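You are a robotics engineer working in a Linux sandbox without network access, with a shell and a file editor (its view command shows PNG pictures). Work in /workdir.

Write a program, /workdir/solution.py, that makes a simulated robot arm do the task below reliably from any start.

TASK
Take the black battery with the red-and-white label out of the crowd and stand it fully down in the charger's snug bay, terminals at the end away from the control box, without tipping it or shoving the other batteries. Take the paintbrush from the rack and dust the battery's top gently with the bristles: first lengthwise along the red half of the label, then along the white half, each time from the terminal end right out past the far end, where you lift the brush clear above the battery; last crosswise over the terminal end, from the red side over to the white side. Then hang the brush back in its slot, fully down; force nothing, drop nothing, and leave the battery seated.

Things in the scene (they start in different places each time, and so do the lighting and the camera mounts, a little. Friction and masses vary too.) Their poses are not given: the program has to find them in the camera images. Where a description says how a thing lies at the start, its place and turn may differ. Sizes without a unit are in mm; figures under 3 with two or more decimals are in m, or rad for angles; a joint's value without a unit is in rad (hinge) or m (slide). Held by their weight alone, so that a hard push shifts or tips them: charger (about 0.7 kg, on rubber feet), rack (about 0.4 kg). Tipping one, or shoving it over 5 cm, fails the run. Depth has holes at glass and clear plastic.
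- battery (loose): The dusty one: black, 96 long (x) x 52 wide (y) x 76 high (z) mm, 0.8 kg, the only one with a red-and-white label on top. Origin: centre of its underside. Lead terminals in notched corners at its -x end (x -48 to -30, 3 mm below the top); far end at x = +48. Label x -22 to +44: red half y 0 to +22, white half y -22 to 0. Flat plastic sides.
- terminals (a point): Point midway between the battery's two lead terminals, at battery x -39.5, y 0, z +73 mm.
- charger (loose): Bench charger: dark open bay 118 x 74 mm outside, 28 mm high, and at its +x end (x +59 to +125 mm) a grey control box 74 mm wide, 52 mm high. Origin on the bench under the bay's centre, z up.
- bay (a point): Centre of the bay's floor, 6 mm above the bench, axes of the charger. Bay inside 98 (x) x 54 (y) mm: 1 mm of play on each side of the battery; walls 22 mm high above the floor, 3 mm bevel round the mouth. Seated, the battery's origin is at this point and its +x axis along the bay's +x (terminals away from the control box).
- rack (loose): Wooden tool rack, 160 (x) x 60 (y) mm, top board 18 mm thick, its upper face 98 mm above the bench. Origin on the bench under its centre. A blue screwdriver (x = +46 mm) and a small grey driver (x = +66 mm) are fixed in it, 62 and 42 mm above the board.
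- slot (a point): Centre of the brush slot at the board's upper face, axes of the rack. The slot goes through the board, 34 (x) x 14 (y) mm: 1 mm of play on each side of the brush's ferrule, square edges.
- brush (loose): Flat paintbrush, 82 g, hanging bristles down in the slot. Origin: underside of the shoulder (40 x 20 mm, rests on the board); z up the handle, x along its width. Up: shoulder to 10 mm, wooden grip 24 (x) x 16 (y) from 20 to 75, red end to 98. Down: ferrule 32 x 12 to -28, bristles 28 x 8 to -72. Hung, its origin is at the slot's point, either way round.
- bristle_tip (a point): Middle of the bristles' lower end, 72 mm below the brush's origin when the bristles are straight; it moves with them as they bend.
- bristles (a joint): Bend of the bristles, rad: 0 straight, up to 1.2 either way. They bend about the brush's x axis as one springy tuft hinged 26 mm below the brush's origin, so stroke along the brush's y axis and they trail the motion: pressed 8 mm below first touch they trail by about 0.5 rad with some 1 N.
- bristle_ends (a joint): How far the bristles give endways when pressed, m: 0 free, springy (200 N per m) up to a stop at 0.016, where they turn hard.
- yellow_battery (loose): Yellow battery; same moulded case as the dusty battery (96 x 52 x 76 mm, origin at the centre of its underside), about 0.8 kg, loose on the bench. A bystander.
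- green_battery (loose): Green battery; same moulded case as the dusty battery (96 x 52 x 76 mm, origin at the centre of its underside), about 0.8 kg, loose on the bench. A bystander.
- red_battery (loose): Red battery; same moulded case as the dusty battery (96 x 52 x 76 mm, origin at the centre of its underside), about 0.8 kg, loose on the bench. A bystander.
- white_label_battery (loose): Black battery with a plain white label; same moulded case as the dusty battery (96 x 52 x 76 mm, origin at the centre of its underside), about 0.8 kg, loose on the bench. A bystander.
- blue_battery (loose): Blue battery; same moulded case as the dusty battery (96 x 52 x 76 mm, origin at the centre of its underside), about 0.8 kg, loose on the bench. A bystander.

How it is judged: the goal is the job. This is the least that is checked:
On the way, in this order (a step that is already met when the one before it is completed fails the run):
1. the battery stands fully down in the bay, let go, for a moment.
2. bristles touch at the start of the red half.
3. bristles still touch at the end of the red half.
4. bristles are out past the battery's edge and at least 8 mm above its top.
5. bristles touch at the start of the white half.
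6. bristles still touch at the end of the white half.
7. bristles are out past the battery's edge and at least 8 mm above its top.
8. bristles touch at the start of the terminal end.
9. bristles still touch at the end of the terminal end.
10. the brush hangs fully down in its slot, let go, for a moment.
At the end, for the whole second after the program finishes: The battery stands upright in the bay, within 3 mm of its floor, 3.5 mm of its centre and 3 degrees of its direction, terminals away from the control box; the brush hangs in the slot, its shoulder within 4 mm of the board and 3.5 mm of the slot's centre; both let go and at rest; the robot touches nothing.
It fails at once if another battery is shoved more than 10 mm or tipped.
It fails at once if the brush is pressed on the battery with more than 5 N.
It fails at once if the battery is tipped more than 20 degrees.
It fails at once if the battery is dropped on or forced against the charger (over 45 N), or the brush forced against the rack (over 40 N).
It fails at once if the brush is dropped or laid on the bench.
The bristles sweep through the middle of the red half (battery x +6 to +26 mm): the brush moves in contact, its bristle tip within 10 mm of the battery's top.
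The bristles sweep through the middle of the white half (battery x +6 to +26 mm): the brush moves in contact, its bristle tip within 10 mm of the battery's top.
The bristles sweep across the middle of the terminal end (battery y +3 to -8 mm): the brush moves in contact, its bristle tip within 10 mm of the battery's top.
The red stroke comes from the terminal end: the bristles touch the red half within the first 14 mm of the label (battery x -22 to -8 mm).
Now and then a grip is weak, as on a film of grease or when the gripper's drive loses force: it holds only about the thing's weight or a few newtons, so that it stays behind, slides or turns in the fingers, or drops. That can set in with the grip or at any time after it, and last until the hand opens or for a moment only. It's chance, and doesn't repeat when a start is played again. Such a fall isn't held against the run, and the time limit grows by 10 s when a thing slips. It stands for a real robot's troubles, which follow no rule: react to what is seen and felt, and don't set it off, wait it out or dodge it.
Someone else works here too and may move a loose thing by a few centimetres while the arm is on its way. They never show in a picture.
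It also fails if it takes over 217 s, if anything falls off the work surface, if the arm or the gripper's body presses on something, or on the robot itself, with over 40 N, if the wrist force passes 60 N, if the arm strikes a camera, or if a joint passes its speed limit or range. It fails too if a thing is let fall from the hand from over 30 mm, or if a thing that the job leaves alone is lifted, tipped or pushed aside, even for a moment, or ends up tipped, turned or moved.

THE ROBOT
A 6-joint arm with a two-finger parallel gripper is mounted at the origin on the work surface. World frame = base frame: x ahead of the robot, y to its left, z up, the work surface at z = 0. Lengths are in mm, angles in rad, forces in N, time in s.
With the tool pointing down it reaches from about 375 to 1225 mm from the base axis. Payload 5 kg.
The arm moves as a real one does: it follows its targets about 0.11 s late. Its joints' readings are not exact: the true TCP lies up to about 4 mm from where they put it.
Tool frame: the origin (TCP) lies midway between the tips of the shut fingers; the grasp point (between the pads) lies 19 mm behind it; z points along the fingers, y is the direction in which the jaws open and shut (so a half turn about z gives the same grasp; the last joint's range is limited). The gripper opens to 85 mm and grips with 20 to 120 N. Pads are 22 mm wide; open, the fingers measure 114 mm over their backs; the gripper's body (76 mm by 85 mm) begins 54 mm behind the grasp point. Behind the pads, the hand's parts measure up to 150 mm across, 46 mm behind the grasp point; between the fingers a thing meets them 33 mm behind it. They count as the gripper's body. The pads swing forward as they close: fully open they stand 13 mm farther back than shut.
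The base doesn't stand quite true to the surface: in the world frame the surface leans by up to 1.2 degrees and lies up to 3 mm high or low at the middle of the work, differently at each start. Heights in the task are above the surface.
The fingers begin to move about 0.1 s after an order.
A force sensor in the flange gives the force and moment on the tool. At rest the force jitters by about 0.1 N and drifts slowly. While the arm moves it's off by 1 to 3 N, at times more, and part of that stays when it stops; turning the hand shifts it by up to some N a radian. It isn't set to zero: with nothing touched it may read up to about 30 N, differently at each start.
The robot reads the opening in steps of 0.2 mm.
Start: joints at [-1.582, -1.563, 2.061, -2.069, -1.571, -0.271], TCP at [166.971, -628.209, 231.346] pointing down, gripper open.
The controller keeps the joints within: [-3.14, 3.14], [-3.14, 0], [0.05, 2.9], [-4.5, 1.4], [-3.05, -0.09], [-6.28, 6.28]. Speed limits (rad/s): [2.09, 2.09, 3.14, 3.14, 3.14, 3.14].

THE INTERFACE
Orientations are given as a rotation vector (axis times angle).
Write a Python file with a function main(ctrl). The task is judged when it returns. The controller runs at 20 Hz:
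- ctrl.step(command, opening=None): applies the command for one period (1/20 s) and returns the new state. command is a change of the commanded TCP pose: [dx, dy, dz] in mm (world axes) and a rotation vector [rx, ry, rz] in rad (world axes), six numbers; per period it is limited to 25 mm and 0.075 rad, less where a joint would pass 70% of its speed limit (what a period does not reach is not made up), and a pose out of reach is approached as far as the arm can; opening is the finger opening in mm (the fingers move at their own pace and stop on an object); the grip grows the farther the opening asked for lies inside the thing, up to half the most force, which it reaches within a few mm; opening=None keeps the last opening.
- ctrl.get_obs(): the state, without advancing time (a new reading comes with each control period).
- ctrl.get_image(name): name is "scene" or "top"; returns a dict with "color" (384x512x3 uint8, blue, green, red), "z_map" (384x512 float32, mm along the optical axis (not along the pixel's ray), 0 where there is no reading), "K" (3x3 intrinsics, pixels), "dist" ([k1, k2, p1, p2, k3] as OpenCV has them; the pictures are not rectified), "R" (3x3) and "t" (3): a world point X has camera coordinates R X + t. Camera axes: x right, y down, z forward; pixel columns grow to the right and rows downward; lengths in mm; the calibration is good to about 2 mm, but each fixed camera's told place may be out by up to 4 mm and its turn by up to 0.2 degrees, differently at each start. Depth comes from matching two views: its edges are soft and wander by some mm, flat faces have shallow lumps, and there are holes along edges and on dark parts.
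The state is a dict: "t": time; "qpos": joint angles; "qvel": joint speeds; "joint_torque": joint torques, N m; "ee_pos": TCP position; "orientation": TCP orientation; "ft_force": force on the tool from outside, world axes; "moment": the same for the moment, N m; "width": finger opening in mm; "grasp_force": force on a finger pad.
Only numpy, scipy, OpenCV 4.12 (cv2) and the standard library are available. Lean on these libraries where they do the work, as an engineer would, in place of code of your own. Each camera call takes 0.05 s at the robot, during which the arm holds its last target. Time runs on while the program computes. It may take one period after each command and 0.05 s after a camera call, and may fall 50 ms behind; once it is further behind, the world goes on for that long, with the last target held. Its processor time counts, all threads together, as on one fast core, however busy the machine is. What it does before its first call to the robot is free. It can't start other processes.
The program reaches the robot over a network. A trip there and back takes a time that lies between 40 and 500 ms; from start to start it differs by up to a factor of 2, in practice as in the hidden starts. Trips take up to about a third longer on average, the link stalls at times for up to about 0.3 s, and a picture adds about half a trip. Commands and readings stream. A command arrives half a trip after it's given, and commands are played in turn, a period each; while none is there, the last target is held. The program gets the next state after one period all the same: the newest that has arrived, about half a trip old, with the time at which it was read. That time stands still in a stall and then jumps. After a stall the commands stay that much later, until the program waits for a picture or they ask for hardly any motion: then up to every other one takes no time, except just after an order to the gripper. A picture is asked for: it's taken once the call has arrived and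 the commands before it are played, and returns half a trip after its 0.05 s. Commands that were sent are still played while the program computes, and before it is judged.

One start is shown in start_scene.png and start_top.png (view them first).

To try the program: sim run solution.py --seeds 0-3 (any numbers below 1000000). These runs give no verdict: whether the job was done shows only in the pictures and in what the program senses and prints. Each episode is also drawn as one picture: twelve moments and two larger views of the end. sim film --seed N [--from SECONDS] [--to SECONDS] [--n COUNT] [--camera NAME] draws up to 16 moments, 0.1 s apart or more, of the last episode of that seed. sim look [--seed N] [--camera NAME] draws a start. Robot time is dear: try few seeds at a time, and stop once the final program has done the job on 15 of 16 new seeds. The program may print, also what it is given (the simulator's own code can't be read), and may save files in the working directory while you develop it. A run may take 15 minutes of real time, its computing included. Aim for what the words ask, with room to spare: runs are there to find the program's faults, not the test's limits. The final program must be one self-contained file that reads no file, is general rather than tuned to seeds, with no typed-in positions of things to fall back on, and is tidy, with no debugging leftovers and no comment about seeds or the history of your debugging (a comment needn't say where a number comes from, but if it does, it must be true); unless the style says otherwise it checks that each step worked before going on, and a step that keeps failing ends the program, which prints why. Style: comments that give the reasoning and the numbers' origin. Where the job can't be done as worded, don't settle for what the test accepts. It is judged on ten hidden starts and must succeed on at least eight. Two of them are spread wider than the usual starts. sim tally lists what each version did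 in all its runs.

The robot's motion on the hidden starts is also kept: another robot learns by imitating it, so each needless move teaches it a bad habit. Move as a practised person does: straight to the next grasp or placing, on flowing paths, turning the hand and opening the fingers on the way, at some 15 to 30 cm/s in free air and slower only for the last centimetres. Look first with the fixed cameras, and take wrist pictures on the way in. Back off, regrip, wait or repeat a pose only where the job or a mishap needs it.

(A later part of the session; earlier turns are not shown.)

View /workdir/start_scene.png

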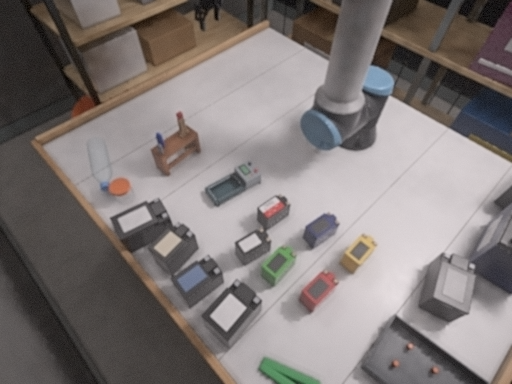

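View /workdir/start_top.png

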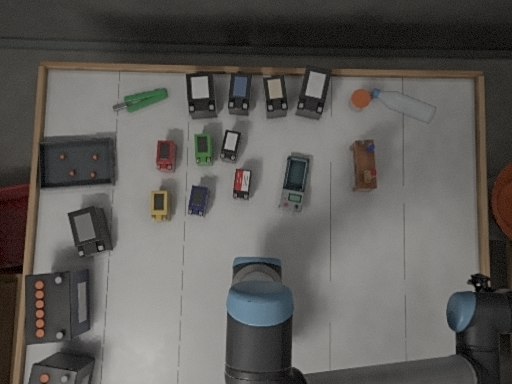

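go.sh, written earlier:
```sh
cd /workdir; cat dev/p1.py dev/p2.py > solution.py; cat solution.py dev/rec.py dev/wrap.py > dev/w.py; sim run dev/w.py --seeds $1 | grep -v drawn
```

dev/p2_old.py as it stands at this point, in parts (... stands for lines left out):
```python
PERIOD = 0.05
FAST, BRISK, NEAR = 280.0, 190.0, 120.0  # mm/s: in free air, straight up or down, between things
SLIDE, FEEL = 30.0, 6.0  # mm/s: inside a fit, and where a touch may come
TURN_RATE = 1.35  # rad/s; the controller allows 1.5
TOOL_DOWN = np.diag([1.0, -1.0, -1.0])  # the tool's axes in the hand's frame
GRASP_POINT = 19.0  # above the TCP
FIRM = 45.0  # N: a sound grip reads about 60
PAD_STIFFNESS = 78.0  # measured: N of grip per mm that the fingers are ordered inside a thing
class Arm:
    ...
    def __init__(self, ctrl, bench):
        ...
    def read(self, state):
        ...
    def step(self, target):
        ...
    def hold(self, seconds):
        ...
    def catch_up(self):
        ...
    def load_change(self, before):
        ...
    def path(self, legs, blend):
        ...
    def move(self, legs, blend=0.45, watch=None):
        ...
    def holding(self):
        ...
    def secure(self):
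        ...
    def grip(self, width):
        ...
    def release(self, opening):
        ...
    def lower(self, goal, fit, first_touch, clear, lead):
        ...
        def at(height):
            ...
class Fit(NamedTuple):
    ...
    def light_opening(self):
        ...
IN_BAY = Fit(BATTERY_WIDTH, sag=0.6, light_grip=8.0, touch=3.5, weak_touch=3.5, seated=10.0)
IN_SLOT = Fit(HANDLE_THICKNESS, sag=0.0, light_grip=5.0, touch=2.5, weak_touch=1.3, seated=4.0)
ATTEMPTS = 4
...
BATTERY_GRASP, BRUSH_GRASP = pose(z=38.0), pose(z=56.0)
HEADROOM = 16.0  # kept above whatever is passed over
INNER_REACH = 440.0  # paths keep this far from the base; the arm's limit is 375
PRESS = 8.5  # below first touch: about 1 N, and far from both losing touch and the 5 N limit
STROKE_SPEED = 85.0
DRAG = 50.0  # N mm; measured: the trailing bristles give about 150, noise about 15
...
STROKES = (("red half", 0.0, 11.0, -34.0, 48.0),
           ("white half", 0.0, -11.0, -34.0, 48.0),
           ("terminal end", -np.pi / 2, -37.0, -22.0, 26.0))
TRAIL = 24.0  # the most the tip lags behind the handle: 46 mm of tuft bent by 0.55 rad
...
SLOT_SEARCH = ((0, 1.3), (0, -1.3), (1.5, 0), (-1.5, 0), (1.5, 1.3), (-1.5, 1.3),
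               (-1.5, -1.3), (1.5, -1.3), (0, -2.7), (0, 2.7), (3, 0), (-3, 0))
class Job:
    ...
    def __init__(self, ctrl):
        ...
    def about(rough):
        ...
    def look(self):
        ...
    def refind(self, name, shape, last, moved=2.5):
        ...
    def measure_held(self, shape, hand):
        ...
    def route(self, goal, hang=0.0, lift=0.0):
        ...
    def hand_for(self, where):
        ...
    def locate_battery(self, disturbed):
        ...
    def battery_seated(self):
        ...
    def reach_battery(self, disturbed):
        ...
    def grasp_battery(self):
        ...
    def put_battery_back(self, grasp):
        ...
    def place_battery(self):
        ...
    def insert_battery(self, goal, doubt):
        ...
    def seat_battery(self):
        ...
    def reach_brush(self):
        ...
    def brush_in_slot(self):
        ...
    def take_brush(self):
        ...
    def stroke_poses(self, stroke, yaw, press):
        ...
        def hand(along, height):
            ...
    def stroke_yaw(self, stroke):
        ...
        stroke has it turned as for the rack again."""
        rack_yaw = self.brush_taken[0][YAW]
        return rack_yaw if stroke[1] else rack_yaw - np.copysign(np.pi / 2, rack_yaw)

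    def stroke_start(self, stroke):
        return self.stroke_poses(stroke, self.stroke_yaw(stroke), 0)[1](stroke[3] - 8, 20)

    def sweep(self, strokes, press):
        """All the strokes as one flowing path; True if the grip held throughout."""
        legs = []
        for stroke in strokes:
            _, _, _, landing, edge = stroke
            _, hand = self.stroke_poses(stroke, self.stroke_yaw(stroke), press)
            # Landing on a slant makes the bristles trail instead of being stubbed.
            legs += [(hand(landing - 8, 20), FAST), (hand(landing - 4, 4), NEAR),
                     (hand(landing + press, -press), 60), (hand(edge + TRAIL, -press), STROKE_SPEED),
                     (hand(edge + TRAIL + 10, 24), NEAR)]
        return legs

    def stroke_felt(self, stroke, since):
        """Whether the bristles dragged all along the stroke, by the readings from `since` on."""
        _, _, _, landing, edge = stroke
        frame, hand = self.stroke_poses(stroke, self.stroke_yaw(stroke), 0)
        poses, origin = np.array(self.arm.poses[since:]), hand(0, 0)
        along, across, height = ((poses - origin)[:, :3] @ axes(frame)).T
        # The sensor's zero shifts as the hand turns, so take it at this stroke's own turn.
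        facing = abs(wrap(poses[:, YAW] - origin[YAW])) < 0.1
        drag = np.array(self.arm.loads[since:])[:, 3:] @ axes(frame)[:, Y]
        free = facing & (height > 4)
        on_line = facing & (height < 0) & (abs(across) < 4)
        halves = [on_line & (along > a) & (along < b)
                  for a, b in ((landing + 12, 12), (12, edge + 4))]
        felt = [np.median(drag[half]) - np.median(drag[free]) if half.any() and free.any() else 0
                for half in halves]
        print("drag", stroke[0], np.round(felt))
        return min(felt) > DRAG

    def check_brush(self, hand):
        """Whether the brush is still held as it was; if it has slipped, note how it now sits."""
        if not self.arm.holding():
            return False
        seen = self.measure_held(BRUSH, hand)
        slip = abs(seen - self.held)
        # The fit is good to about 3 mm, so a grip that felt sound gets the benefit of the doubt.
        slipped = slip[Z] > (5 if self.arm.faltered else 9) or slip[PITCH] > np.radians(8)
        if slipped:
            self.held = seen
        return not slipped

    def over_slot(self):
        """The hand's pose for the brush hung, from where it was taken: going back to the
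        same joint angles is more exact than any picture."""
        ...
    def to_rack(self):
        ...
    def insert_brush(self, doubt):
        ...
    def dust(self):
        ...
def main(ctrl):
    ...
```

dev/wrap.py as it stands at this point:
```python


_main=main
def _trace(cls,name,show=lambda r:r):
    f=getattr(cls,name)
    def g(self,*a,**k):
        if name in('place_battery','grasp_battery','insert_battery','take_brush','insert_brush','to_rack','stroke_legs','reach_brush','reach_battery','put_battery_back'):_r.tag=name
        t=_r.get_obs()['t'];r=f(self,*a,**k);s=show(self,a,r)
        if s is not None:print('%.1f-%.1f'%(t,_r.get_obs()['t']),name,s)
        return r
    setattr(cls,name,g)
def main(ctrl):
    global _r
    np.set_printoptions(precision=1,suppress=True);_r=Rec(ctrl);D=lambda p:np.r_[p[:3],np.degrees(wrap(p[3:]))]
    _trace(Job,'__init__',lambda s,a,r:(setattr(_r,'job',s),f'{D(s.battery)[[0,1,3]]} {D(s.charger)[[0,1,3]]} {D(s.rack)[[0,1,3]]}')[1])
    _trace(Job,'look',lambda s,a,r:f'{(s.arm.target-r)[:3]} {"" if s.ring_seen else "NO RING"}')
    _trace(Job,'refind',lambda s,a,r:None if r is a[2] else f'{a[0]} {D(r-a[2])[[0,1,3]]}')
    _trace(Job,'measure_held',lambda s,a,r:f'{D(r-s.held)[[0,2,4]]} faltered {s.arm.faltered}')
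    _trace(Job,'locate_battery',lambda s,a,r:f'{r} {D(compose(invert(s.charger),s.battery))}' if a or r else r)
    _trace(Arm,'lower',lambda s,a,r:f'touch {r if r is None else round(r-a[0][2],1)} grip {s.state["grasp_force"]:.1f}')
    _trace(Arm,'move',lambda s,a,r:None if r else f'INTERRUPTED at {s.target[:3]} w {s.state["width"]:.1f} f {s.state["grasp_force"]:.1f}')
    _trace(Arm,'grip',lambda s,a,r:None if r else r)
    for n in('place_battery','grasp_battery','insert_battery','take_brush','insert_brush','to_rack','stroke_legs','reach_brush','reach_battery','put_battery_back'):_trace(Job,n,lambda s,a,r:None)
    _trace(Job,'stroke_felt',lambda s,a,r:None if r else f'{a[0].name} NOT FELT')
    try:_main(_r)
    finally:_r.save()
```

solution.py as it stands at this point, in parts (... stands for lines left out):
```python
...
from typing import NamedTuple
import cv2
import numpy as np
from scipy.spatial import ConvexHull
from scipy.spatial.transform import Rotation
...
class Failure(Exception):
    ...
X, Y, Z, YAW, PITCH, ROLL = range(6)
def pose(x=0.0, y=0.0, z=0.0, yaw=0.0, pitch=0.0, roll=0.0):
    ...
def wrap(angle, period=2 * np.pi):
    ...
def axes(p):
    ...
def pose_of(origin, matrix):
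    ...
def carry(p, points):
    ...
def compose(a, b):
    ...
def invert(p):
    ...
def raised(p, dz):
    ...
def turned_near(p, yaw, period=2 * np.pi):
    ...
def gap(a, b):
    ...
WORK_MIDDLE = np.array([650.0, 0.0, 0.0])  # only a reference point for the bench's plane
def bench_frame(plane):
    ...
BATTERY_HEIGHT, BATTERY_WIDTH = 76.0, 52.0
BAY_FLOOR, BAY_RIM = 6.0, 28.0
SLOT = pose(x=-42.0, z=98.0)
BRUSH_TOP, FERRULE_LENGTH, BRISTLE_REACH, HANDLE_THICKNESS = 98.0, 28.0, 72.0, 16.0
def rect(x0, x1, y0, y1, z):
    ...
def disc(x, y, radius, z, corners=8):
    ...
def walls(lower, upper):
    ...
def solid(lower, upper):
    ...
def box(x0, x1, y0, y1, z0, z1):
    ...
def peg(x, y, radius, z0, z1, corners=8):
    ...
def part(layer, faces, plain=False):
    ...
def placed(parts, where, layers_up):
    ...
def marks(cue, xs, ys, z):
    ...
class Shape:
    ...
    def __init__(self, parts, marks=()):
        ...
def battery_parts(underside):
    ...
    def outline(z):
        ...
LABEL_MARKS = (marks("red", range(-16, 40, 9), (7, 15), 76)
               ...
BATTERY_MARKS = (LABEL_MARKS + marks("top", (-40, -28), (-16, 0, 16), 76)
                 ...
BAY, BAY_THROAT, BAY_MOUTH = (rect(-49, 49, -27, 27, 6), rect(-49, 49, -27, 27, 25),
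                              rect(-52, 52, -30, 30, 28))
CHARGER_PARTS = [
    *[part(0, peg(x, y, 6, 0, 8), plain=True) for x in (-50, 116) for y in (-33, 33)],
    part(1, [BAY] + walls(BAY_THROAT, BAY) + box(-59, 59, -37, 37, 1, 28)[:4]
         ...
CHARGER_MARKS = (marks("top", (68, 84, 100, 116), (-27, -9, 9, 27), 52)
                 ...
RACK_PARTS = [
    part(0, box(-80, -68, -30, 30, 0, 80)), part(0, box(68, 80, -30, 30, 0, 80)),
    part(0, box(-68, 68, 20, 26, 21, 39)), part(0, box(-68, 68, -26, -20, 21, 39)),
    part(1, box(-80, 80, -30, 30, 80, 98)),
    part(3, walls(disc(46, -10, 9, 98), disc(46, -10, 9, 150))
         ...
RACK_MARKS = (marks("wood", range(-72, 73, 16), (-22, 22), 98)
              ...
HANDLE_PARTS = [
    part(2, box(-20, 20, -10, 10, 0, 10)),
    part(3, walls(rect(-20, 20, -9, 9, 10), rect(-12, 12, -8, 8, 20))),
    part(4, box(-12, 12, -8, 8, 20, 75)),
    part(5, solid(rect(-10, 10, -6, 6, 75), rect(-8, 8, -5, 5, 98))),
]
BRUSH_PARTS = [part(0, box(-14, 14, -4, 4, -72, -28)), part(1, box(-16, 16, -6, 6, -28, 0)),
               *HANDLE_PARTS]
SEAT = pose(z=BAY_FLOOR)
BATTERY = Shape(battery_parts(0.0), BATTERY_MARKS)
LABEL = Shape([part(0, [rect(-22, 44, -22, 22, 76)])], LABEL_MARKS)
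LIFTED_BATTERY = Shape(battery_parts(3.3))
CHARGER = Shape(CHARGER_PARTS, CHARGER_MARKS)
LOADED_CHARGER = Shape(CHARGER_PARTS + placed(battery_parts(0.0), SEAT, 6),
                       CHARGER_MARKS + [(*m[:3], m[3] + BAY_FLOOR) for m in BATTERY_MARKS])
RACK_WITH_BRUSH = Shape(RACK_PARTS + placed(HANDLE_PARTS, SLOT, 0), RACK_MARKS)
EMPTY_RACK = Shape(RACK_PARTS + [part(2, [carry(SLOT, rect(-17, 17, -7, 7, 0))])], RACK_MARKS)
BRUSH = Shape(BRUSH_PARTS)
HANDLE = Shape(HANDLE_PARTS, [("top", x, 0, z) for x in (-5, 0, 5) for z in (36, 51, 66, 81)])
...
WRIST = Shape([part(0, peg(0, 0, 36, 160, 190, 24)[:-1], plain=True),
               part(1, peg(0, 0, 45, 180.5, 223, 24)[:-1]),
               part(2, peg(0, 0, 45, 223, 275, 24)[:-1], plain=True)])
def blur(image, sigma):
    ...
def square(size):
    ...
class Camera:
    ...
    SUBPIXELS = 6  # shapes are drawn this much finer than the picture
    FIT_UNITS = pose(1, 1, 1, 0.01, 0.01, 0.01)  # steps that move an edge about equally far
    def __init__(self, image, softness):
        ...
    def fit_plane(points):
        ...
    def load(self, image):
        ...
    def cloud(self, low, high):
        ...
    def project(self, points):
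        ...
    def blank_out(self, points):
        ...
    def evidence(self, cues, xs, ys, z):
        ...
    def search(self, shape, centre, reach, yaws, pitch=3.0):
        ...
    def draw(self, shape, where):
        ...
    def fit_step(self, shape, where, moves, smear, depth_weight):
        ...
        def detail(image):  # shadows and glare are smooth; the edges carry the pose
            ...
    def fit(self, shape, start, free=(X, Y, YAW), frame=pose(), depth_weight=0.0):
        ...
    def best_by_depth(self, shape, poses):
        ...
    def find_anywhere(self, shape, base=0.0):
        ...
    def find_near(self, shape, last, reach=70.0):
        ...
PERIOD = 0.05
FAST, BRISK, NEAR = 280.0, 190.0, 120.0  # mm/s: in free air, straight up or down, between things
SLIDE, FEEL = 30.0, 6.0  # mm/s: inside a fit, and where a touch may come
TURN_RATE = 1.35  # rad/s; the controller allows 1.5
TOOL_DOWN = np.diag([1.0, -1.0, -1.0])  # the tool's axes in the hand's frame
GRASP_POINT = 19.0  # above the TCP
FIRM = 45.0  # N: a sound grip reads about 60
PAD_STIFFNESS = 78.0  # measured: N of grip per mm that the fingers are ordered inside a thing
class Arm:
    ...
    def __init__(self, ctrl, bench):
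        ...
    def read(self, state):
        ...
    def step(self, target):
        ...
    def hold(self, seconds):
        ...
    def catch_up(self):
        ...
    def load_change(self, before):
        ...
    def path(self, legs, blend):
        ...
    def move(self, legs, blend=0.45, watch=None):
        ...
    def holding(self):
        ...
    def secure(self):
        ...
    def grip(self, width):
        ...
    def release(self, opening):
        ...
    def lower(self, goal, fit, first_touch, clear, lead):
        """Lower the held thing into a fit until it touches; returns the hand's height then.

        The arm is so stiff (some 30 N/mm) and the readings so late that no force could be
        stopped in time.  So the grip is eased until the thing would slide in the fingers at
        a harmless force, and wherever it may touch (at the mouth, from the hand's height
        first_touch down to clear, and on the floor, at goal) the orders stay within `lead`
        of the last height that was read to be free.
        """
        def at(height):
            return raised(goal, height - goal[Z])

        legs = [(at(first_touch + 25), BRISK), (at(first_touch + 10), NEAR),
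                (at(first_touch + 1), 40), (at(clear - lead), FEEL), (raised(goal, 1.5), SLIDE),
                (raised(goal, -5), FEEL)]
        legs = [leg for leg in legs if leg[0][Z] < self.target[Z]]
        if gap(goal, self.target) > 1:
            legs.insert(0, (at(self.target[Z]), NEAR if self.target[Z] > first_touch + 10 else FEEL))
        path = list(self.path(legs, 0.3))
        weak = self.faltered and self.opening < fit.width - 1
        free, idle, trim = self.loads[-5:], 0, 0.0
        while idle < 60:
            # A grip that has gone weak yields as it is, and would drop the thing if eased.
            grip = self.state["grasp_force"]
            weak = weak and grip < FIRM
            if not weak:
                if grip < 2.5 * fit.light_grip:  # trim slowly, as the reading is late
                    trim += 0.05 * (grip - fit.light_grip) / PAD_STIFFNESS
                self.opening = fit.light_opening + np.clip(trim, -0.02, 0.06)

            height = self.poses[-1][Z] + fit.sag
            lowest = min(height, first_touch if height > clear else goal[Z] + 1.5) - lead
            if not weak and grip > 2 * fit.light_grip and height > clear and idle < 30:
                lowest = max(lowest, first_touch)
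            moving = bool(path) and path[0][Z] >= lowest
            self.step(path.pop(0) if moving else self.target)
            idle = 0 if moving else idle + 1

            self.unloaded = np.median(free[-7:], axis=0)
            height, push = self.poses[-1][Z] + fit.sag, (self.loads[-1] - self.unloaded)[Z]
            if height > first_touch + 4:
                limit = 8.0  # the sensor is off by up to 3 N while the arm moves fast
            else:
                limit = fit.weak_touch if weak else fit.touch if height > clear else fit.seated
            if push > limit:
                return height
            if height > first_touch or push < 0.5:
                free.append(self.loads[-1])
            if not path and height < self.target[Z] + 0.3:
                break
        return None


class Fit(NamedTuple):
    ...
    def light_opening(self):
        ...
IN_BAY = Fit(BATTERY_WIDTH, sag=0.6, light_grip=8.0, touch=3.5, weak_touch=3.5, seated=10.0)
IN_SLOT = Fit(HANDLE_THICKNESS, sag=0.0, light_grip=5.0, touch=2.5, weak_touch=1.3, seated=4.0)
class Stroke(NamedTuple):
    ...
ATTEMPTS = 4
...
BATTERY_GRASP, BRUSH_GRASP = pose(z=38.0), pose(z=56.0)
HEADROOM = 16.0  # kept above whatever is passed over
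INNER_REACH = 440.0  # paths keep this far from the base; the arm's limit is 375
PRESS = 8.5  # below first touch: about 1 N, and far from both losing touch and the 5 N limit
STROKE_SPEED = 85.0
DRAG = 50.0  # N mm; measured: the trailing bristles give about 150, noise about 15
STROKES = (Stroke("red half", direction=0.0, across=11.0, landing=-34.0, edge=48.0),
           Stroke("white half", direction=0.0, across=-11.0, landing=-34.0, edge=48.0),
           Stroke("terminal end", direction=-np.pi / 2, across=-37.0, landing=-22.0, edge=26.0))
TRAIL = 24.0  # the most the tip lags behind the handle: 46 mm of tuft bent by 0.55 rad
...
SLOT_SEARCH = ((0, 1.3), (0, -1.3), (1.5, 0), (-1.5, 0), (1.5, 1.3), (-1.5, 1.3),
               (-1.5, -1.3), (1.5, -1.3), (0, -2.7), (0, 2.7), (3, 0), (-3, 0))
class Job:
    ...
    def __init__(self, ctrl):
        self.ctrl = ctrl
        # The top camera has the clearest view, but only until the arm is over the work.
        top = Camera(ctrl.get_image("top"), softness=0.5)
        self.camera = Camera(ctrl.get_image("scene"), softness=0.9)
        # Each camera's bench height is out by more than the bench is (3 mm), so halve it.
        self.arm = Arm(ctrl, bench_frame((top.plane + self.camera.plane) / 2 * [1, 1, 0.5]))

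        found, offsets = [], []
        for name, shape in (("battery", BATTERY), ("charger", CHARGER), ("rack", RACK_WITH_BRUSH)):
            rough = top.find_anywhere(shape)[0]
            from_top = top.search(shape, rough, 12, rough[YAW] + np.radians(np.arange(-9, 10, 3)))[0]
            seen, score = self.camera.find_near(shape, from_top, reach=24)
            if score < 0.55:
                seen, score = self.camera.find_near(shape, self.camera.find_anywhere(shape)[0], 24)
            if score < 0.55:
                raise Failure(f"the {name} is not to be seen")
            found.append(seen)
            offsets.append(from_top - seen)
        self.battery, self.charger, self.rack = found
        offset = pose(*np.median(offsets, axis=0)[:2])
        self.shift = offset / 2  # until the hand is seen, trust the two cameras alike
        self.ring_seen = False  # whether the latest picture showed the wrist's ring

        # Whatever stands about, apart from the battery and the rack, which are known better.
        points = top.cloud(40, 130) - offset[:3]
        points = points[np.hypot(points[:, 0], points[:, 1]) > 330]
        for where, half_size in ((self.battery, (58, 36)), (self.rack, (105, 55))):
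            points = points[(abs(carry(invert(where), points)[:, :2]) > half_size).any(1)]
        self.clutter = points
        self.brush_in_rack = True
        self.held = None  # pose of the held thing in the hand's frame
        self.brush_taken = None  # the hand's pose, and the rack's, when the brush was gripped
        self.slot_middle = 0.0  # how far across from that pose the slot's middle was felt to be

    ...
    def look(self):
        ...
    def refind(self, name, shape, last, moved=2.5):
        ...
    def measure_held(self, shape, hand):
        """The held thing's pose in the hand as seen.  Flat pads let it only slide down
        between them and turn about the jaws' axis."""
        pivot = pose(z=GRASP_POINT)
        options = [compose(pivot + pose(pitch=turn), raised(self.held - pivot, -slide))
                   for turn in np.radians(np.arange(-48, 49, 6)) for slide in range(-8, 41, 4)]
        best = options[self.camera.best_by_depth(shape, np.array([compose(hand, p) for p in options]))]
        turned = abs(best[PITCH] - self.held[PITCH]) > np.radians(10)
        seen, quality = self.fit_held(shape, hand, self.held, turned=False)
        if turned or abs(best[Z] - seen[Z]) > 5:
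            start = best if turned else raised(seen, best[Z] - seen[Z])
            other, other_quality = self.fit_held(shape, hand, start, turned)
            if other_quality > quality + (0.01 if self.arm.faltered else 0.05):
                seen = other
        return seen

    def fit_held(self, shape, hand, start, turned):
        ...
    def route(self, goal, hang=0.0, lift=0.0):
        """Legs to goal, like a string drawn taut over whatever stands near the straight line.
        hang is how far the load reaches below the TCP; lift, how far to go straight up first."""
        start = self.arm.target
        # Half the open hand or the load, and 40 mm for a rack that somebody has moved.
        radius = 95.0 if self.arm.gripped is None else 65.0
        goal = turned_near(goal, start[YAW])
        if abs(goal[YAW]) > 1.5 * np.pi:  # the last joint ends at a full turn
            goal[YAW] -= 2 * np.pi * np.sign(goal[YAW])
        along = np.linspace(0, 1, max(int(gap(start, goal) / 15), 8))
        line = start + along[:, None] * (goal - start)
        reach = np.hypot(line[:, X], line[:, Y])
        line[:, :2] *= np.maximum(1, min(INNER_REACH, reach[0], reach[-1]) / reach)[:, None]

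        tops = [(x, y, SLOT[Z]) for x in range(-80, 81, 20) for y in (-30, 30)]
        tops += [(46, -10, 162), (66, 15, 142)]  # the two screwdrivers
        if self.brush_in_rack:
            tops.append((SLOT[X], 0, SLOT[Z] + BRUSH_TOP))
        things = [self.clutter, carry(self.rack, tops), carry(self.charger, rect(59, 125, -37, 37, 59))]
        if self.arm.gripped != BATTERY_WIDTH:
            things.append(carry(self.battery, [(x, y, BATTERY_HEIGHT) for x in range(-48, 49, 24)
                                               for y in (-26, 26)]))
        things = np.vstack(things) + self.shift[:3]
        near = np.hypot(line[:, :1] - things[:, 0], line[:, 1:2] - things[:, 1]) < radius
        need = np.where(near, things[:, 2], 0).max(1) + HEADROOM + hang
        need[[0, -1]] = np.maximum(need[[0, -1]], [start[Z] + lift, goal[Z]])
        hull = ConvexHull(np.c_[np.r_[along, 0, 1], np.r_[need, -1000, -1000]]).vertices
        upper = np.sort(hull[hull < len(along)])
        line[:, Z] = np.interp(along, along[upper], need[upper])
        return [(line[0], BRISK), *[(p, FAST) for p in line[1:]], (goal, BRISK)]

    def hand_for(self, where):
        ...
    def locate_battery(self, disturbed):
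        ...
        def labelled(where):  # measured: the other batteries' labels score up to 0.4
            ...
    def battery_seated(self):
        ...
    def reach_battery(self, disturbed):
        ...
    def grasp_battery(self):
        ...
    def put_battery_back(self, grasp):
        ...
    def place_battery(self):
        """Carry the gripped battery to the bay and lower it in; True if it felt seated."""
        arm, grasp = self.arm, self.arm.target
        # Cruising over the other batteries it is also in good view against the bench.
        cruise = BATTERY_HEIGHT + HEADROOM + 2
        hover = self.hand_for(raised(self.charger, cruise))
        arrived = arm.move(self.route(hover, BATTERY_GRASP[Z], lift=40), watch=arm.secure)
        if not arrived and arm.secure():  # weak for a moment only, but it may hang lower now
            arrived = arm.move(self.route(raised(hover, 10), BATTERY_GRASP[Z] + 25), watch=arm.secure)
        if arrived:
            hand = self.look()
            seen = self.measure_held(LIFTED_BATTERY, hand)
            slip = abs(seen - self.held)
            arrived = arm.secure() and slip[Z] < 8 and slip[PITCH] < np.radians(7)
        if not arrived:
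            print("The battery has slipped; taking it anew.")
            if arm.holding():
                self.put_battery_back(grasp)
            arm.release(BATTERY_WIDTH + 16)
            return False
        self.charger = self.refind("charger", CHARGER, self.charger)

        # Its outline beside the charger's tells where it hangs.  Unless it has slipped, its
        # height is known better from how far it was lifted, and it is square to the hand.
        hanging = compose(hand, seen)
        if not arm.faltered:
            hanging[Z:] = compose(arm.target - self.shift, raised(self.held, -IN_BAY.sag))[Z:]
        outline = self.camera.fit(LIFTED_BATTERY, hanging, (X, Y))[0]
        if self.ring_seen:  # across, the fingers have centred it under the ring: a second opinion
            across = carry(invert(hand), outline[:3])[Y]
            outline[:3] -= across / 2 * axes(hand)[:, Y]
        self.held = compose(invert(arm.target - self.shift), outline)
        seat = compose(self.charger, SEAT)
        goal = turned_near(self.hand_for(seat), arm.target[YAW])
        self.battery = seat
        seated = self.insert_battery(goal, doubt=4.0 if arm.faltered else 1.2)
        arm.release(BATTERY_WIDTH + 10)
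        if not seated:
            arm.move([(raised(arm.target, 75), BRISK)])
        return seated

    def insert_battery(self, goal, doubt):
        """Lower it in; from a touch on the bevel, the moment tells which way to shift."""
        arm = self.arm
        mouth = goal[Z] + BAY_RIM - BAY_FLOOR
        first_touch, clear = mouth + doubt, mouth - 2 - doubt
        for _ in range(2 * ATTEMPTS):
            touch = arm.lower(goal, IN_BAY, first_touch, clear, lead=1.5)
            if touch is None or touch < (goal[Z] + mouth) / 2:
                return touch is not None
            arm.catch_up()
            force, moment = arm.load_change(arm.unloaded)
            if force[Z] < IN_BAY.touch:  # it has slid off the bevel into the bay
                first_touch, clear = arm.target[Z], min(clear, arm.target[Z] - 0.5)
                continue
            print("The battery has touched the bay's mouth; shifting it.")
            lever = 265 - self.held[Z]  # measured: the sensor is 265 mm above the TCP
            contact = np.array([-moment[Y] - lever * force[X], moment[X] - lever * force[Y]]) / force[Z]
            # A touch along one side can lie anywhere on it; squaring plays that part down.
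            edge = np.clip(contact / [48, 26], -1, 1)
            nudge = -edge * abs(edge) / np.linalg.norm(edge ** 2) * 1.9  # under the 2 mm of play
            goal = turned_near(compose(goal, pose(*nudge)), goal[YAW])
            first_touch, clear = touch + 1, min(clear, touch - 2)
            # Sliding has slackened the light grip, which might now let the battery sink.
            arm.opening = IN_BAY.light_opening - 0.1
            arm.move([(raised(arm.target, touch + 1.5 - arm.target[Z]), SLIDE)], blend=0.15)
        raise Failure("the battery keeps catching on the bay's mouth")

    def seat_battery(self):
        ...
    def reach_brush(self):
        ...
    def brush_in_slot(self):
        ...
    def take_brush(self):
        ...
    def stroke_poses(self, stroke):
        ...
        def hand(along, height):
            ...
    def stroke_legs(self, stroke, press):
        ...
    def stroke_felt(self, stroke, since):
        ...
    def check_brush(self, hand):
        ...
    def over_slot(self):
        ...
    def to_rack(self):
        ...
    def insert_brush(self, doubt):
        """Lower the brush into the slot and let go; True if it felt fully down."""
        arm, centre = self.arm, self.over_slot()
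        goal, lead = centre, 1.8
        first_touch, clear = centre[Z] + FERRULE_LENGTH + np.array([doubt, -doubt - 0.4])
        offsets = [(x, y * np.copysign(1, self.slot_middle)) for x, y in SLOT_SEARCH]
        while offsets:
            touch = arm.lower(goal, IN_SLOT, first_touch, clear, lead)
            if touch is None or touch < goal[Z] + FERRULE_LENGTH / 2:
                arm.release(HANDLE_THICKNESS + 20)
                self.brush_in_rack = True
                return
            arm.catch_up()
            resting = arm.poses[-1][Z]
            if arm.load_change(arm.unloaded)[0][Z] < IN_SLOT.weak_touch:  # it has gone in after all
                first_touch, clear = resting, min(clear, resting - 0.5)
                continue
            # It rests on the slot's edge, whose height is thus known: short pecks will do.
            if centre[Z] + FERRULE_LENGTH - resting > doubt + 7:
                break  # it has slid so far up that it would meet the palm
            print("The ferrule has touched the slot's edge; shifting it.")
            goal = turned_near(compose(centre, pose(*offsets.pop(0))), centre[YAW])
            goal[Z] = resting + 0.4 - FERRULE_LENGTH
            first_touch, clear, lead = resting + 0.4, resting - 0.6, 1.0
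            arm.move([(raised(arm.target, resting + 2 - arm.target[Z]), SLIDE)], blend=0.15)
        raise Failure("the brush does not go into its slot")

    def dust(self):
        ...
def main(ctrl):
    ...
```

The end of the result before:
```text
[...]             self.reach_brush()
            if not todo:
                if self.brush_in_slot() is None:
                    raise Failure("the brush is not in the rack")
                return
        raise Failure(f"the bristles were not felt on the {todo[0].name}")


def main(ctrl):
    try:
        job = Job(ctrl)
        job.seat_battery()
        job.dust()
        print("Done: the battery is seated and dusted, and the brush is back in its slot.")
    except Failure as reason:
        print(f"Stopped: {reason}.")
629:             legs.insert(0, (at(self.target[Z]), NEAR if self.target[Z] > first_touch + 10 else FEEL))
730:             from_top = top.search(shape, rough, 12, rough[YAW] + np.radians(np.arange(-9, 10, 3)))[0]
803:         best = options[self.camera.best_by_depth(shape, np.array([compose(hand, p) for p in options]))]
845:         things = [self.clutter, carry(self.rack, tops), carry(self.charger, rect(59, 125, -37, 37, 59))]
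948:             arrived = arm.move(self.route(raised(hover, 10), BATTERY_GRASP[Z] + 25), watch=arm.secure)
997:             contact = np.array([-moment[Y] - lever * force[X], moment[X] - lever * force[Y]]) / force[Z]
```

```bash
cd /workdir; python3 - <<'E'
F='dev/p2.py';s=open(F).read()
def rep(a,b,n=1):
    global s
    assert s.count(a)==n,(a,s.count(a))
    s=s.replace(a,b);open(F,'w').write(s)
rep('''            legs.insert(0, (at(self.target[Z]), NEAR if self.target[Z] > first_touch + 10 else FEEL))
''','''            speed = NEAR if self.target[Z] > first_touch + 10 else FEEL
            legs.insert(0, (at(self.target[Z]), speed))
''')
rep('''            from_top = top.search(shape, rough, 12, rough[YAW] + np.radians(np.arange(-9, 10, 3)))[0]
''','''            yaws = rough[YAW] + np.radians(np.arange(-9, 10, 3))
            from_top = top.search(shape, rough, 12, yaws)[0]
''')
rep('''        best = options[self.camera.best_by_depth(shape, np.array([compose(hand, p) for p in options]))]
''','''        on_bench = np.array([compose(hand, option) for option in options])
        best = options[self.camera.best_by_depth(shape, on_bench)]
'''.replace('on_bench','places'))
rep('''        things = [self.clutter, carry(self.rack, tops), carry(self.charger, rect(59, 125, -37, 37, 59))]
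''','''        control_box = rect(59, 125, -37, 37, 59)
        things = [self.clutter, carry(self.rack, tops), carry(self.charger, control_box)]
''')
rep('''            arrived = arm.move(self.route(raised(hover, 10), BATTERY_GRASP[Z] + 25), watch=arm.secure)
''','''            legs = self.route(raised(hover, 10), BATTERY_GRASP[Z] + 25)
            arrived = arm.move(legs, watch=arm.secure)
''')
rep('''            contact = np.array([-moment[Y] - lever * force[X], moment[X] - lever * force[Y]]) / force[Z]
''','''            contact = (np.array([-moment[Y], moment[X]]) - lever * force[:2]) / force[Z]
''')
a=s.index("    def dust(");b=s.index("def main")
rep(s[a:b],'''    def sweep(self, strokes, press):
        """Carry the brush over and make the strokes as one flowing path; False after a slip."""
        arm = self.arm
        start = self.stroke_legs(strokes[0], press)[0][0]
        if not arm.move(self.route(start, BRISTLE_REACH + BRUSH_GRASP[Z]), watch=arm.secure):
            return False
        hand = self.look()
        self.battery = self.refind("battery", BATTERY, self.battery, moved=0.0)
        if not self.check_brush(hand):
            return False
        legs = [leg for stroke in strokes for leg in self.stroke_legs(stroke, press)]
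        return arm.move(legs, blend=0.3, watch=arm.secure)

    def hang_brush(self):
        """Ends above the rack with a fresh picture, also if the brush has left the fingers."""
        arm = self.arm
        if arm.holding() and arm.move(self.to_rack(), watch=arm.holding):
            hand = self.look()
            self.rack = self.refind("rack", EMPTY_RACK, self.rack)
            steady = self.check_brush(hand) and not arm.faltered
            if arm.holding():
                self.insert_brush(doubt=1.0 if steady else 6.0)
        arm.release(HANDLE_THICKNESS + 20)
        self.brush_in_rack = True
        self.reach_brush()

    def dust(self):
        """Take the brush, make the strokes and hang it up.  After a slip it is hung up and
        taken anew, and the strokes go on from the first one that was not felt."""
        todo, press = list(STROKES), PRESS
        for _ in range(ATTEMPTS):
            self.take_brush()
            since = len(self.arm.poses)
            swept = self.sweep(todo, press)
            # The last readings are still on their way, so the strokes are judged afterwards.
            lines = [self.stroke_poses(stroke) for stroke in todo]
            self.hang_brush()


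''')
E
sed -n '/def stroke_poses/,/def check_brush/p' dev/p2.py
```

```text
    def stroke_poses(self, stroke):
        """The stroke's frame (x along it, origin on the battery's top), and a function that
        gives the hand's pose for the straight bristles' tip at (distance along, height)."""
        frame = compose(compose(self.battery, pose(z=BATTERY_HEIGHT, yaw=stroke.direction)),
                        pose(y=stroke.across))
        # The bristles bend along the brush's y axis, either way.  Lengthwise strokes turn the
        # hand toward the middle of its range; the cross stroke turns it back as for the rack.
        yaw = self.brush_taken[0][YAW]
        if not stroke.direction:
            yaw -= np.copysign(np.pi / 2, yaw)
        turn = turned_near(pose(yaw=frame[YAW] + np.pi / 2), yaw, np.pi)[YAW] - frame[YAW]

        def hand(along, height):
            return turned_near(self.hand_for(compose(
                frame, pose(along, 0, height + BRISTLE_REACH, turn))), frame[YAW] + turn)
        return frame, hand

    def stroke_legs(self, stroke, press):
        """From above its start to above and beyond the battery's edge."""
        hand, landing, out = self.stroke_poses(stroke)[1], stroke.landing, stroke.edge + TRAIL
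        # Landing on a slant makes the bristles trail instead of being stubbed.
        return [(hand(landing - 8, 20), FAST), (hand(landing - 4, 4), NEAR),
                (hand(landing + press, -press), 60), (hand(out, -press), STROKE_SPEED),
                (hand(out + 10, 24), NEAR)]

    def stroke_felt(self, stroke, since):
        """Whether the bristles dragged all along the stroke, by the readings from `since` on."""
        frame, hand = self.stroke_poses(stroke)
        poses, origin = np.array(self.arm.poses[since:]), hand(0, 0)
        along, across, height = ((poses - origin)[:, :3] @ axes(frame)).T
        # The sensor's zero shifts as the hand turns, so take it at this stroke's own turn.
        facing = abs(wrap(poses[:, YAW] - origin[YAW])) < 0.1
        drag = np.array(self.arm.loads[since:])[:, 3:] @ axes(frame)[:, Y]
        free = facing & (height > 4)
        on_line = facing & (height < 0) & (abs(across) < 4)
        halves = [on_line & (along > a) & (along < b)
                  for a, b in ((stroke.landing + 12, 12), (12, stroke.edge + 4))]
        felt = [np.median(drag[half]) - np.median(drag[free]) if half.any() and free.any() else 0
                for half in halves]
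        return min(felt) > DRAG

    def check_brush(self, hand):
```

```bash
cd /workdir; python3 - <<'E'
F='dev/p2.py';s=open(F).read()
def rep(a,b,n=1):
    global s
    assert s.count(a)==n,(a,s.count(a))
    s=s.replace(a,b);open(F,'w').write(s)
rep('''            lines = [self.stroke_poses(stroke) for stroke in todo]
            self.hang_brush()
''','''            lines = {stroke: self.stroke_line(stroke) for stroke in todo}
            self.hang_brush()
            while todo and self.stroke_felt(todo[0], *lines[todo[0]], since):
                todo.pop(0)
            if not todo:
                if self.brush_in_slot() is None:
                    raise Failure("the brush is not in the rack")
                return
            if swept:
                press += 3
                print(f"The bristles were not felt on the {todo[0].name}; pressing deeper.")
            else:
                print("The brush has slipped; taking it anew.")
        raise Failure(f"the bristles were not felt on the {todo[0].name}")
''')
a=s.index("    def stroke_poses(");b=s.index("        # The sensor's zero shifts")
rep(s[a:b],'''    def stroke_line(self, stroke):
        """The stroke's axes (x along it), and the hand's pose at which the straight bristles
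        just touch the battery's top at the stroke's origin."""
        frame = compose(compose(self.battery, pose(z=BATTERY_HEIGHT, yaw=stroke.direction)),
                        pose(y=stroke.across))
        # The bristles bend along the brush's y axis, either way.  Lengthwise strokes turn the
        # hand toward the middle of its range; the cross stroke turns it back as for the rack.
        yaw = self.brush_taken[0][YAW]
        if not stroke.direction:
            yaw -= np.copysign(np.pi / 2, yaw)
        brush = turned_near(compose(frame, pose(z=BRISTLE_REACH, yaw=np.pi / 2)), yaw, np.pi)
        return axes(frame), turned_near(self.hand_for(brush), yaw)

    def stroke_legs(self, stroke, press):
        """From above its start to above and beyond the battery's edge."""
        frame, origin = self.stroke_line(stroke)
        landing, out = stroke.landing, stroke.edge + TRAIL
        # Landing on a slant makes the bristles trail instead of being stubbed.
        profile = ((landing - 8, 20, FAST), (landing - 4, 4, NEAR), (landing + press, -press, 60),
                   (out, -press, STROKE_SPEED), (out + 10, 24, NEAR))
        return [(origin + pose(*frame @ [along, 0, height]), speed)
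                for along, height, speed in profile]

    def stroke_felt(self, stroke, frame, origin, since):
        """Whether the bristles dragged all along the stroke, by the readings from `since` on."""
        poses = np.array(self.arm.poses[since:])
        along, across, height = ((poses - origin)[:, :3] @ frame).T
''')
rep('''        # The sensor's zero shifts as the hand turns, so take it at this stroke's own turn.
        facing = abs(wrap(poses[:, YAW] - origin[YAW])) < 0.1
        drag = np.array(self.arm.loads[since:])[:, 3:] @ axes(frame)[:, Y]
        free = facing & (height > 4)
''','''        # The sensor's zero shifts as the hand turns, so take it near by, at this stroke's turn.
        facing = abs(wrap(poses[:, YAW] - origin[YAW])) < 0.1
        drag = np.array(self.arm.loads[since:])[:, 3:] @ frame[:, Y]
        free = facing & (height > 4) & (np.hypot(along, across) < 120)
''')
rep('''                arm.release(HANDLE_THICKNESS + 20)
                self.brush_in_rack = True
                return
''','''                return
''')
rep('''"""Lower the brush into the slot and let go; True if it felt fully down."""''','''"""Lower the brush into the slot; its height is known to within `doubt`."""''')
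w=open('dev/wrap.py').read().replace("'stroke_legs'","'sweep'");open('dev/wrap.py','w').write(w)
E
cat dev/p1.py dev/p2.py > solution.py; awk 'length>100{print NR": "$0}' solution.py; python3 -m pyflakes solution.py 2>&1 | head -3
sed -i 's/cat solution.py dev\/rec.py dev\/wrap.py > dev\/w.py/cat solution.py dev\/rec.py dev\/wrap.py | sed "s,^        return min(felt),        print(np.round(felt)); return min(felt)," > dev\/w.py/' dev/go.sh; sh dev/go.sh 22-25
```

```text
seed 22: ran (43.78 s, 1.32 s of it while the program computed)
  peaks (forces smoothed over 0.04 s; joint_speed as a share of its limit): {'wrist_N': 18.55, 'joint_speed': 0.62}
  printed:
    0.0-0.9 __init__ [355.6 407.    9.2] [ 411.4 -195.4 -175.9] [ 578.8 -323.2    9.5]
    5.5-6.1 look [ 8.2 -1.7 -1.6] 
    6.1-6.1 locate_battery True [  12.8 -604.9    0.  -175.     0.     0. ]
    10.9-11.4 look [ 7.9 -3.9  0.2] 
    11.4-11.5 measure_held [-1.1  0.4 -0.2] faltered False
    11.5-15.1 lower touch 1.2 grip 8.9
    16.8-17.3 look [ 5.6 -1.8 -0.6] 
    17.4-17.5 locate_battery True [1.  0.7 6.  0.2 0.  0. ]
    19.1-19.4 move INTERRUPTED at [ 543.  -331.9  165. ] w 16.0 f 2.7
    19.4-20.4 move INTERRUPTED at [ 543.1 -332.8  255.4] w 10.0 f 0.0
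    21.2-21.7 look [ 6.5 -2.6 -0.9] 
    [0 0]
    21.7-21.7 stroke_felt red half NOT FELT
    The brush has slipped; taking it anew.
    27.7-28.3 look [ 7.8 -2.6 -0.1] 
    28.3-28.3 refind battery [ 0.1 -0.1  0.1]
    28.3-28.4 measure_held [0.  3.7 0. ] faltered False
    36.7-37.2 look [ 6.  -3.1 -1.1] 
    37.3-37.4 measure_held [0.  1.2 0. ] faltered False
    37.4-40.8 lower touch -0.1 grip 3.1
    41.7-42.3 look [ 5.8 -2.5 -0.9] 
    [130. 130.]
    [129. 128.]
    [181. 193.]
    Done: the battery is seated and dusted, and the brush is back in its slot.
    saved 4588_22368
seed 23: ran (36.38 s, 1.18 s of it while the program computed)
  peaks (forces smoothed over 0.04 s; joint_speed as a share of its limit): {'wrist_N': 18.58, 'joint_speed': 0.53}; upsets: ['battery was moved 27 mm at 3.7 s']
  printed:
    0.0-0.8 __init__ [496.1 168.    5.3] [425.4 -68.6 168.9] [ 493.4 -198.8   -8.2]
    4.4-4.9 look [ 5.3 -3.   1.8] 
    4.9-4.9 locate_battery True [ -41.5 -266.4    0.  -163.7    0.     0. ]
    9.7-10.4 look [ 4.3 -4.5  2.9] 
    10.4-10.4 measure_held [ 2.6  1.1 -1.6] faltered False
    10.5-14.7 lower touch 0.9 grip 8.0
    16.3-16.8 look [ 5.  -3.9  3.5] 
    16.9-17.0 locate_battery True [0.6 0.7 6.  0.3 0.  0. ]
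    20.6-21.2 look [ 5.7 -3.1  3.7] 
    21.2-21.2 refind battery [0.1 0.3 0.3]
    21.2-21.3 measure_held [0.  3.9 0. ] faltered False
    29.5-30.0 look [ 4.6 -3.3  3.6] 
    30.1-30.1 measure_held [0.  3.6 0. ] faltered False
    30.1-33.5 lower touch -0.1 grip 3.4
    34.4-34.9 look [ 4.8 -3.3  3.3] 
    [158. 154.]
    [159. 154.]
    [176. 156.]
    Done: the battery is seated and dusted, and the brush is back in its slot.
    saved 33956_22339
seed 24: ran (37.95 s, 1.18 s of it while the program computed)
  peaks (forces smoothed over 0.04 s; joint_speed as a share of its limit): {'wrist_N': 16.38, 'joint_speed': 0.55}; upsets: ['battery was moved 35 mm at 4.3 s']
  printed:
    0.0-0.8 __init__ [373.5 315.3  -7.4] [ 434.1 -107.8 -179.7] [ 417.5 -278.2  -11.5]
    5.1-5.5 look [ 3.2 -0.8  3.5] 
    5.5-5.6 locate_battery True [  90.2 -409.1    0.   172.5    0.     0. ]
    10.2-10.6 look [ 0.6 -4.5  2.7] 
    10.6-10.7 measure_held [-1.1 -3.5  1.2] faltered False
    10.8-13.0 lower touch 19.5 grip 9.0
    The battery has touched the bay's mouth; shifting it.
    13.7-14.4 lower touch 20.9 grip 9.1
    14.9-16.6 lower touch 1.4 grip 9.6
    18.3-18.7 look [-0.6 -4.3  3.2] 
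    18.8-18.9 locate_battery True [ 0.3  1.8  6.  -0.1  0.   0. ]
    22.2-22.9 look [ 1.4 -2.9  3.7] 
    22.9-22.9 refind battery [0.1 0.1 0.2]
    22.9-23.0 measure_held [ 0.  -0.1  0. ] faltered False
    31.4-31.8 look [-0.6 -4.6  3.2] 
    31.9-32.0 measure_held [0.  0.2 0. ] faltered False
    32.0-35.1 lower touch -0.1 grip 2.9
    36.0-36.5 look [-0.5 -4.2  3.2] 
    [133. 130.]
    [135. 128.]
    [209. 189.]
    Done: the battery is seated and dusted, and the brush is back in its slot.
    saved 10276_22340
seed 25: ran (35.89 s, 1.38 s of it while the program computed)
  peaks (forces smoothed over 0.04 s; joint_speed as a share of its limit): {'wrist_N': 11.01, 'joint_speed': 0.54}
  printed:
    0.0-0.9 __init__ [627.5 227.4  -2.2] [ 512.3 -197.9  176.5] [ 524.6 -438.4    8.3]
    4.7-5.2 look [3.4 0.6 1.3] 
    5.2-5.3 locate_battery True [ -88.9 -431.7    0.  -178.9    0.     0. ]
    9.9-10.6 look [ 3.2 -4.3  1.4] 
    10.6-10.7 measure_held [ 0.  -0.9 -1.1] faltered False
    10.7-14.1 lower touch 0.8 grip 8.2
    15.9-16.4 look [ 2.4 -3.8  2.1] 
    16.5-16.7 locate_battery True [0.5 1.1 6.  0.1 0.  0. ]
    20.1-20.6 look [ 3.4 -2.   2.8] 
    20.6-20.6 refind battery [-0.7 -0.4 -0.5]
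    20.6-20.7 measure_held [0.  0.5 0. ] faltered False
    29.4-29.8 look [ 2.6 -3.   2.8] 
    29.9-30.0 measure_held [ 0.  -2.1  0. ] faltered False
    30.0-33.0 lower touch -0.1 grip 3.1
    33.9-34.4 look [ 2.1 -3.7  2. ] 
    [113. 113.]
    [113. 109.]
    [163. 153.]
    Done: the battery is seated and dusted, and the brush is back in its slot.
    saved 12051_22340
4 run
```

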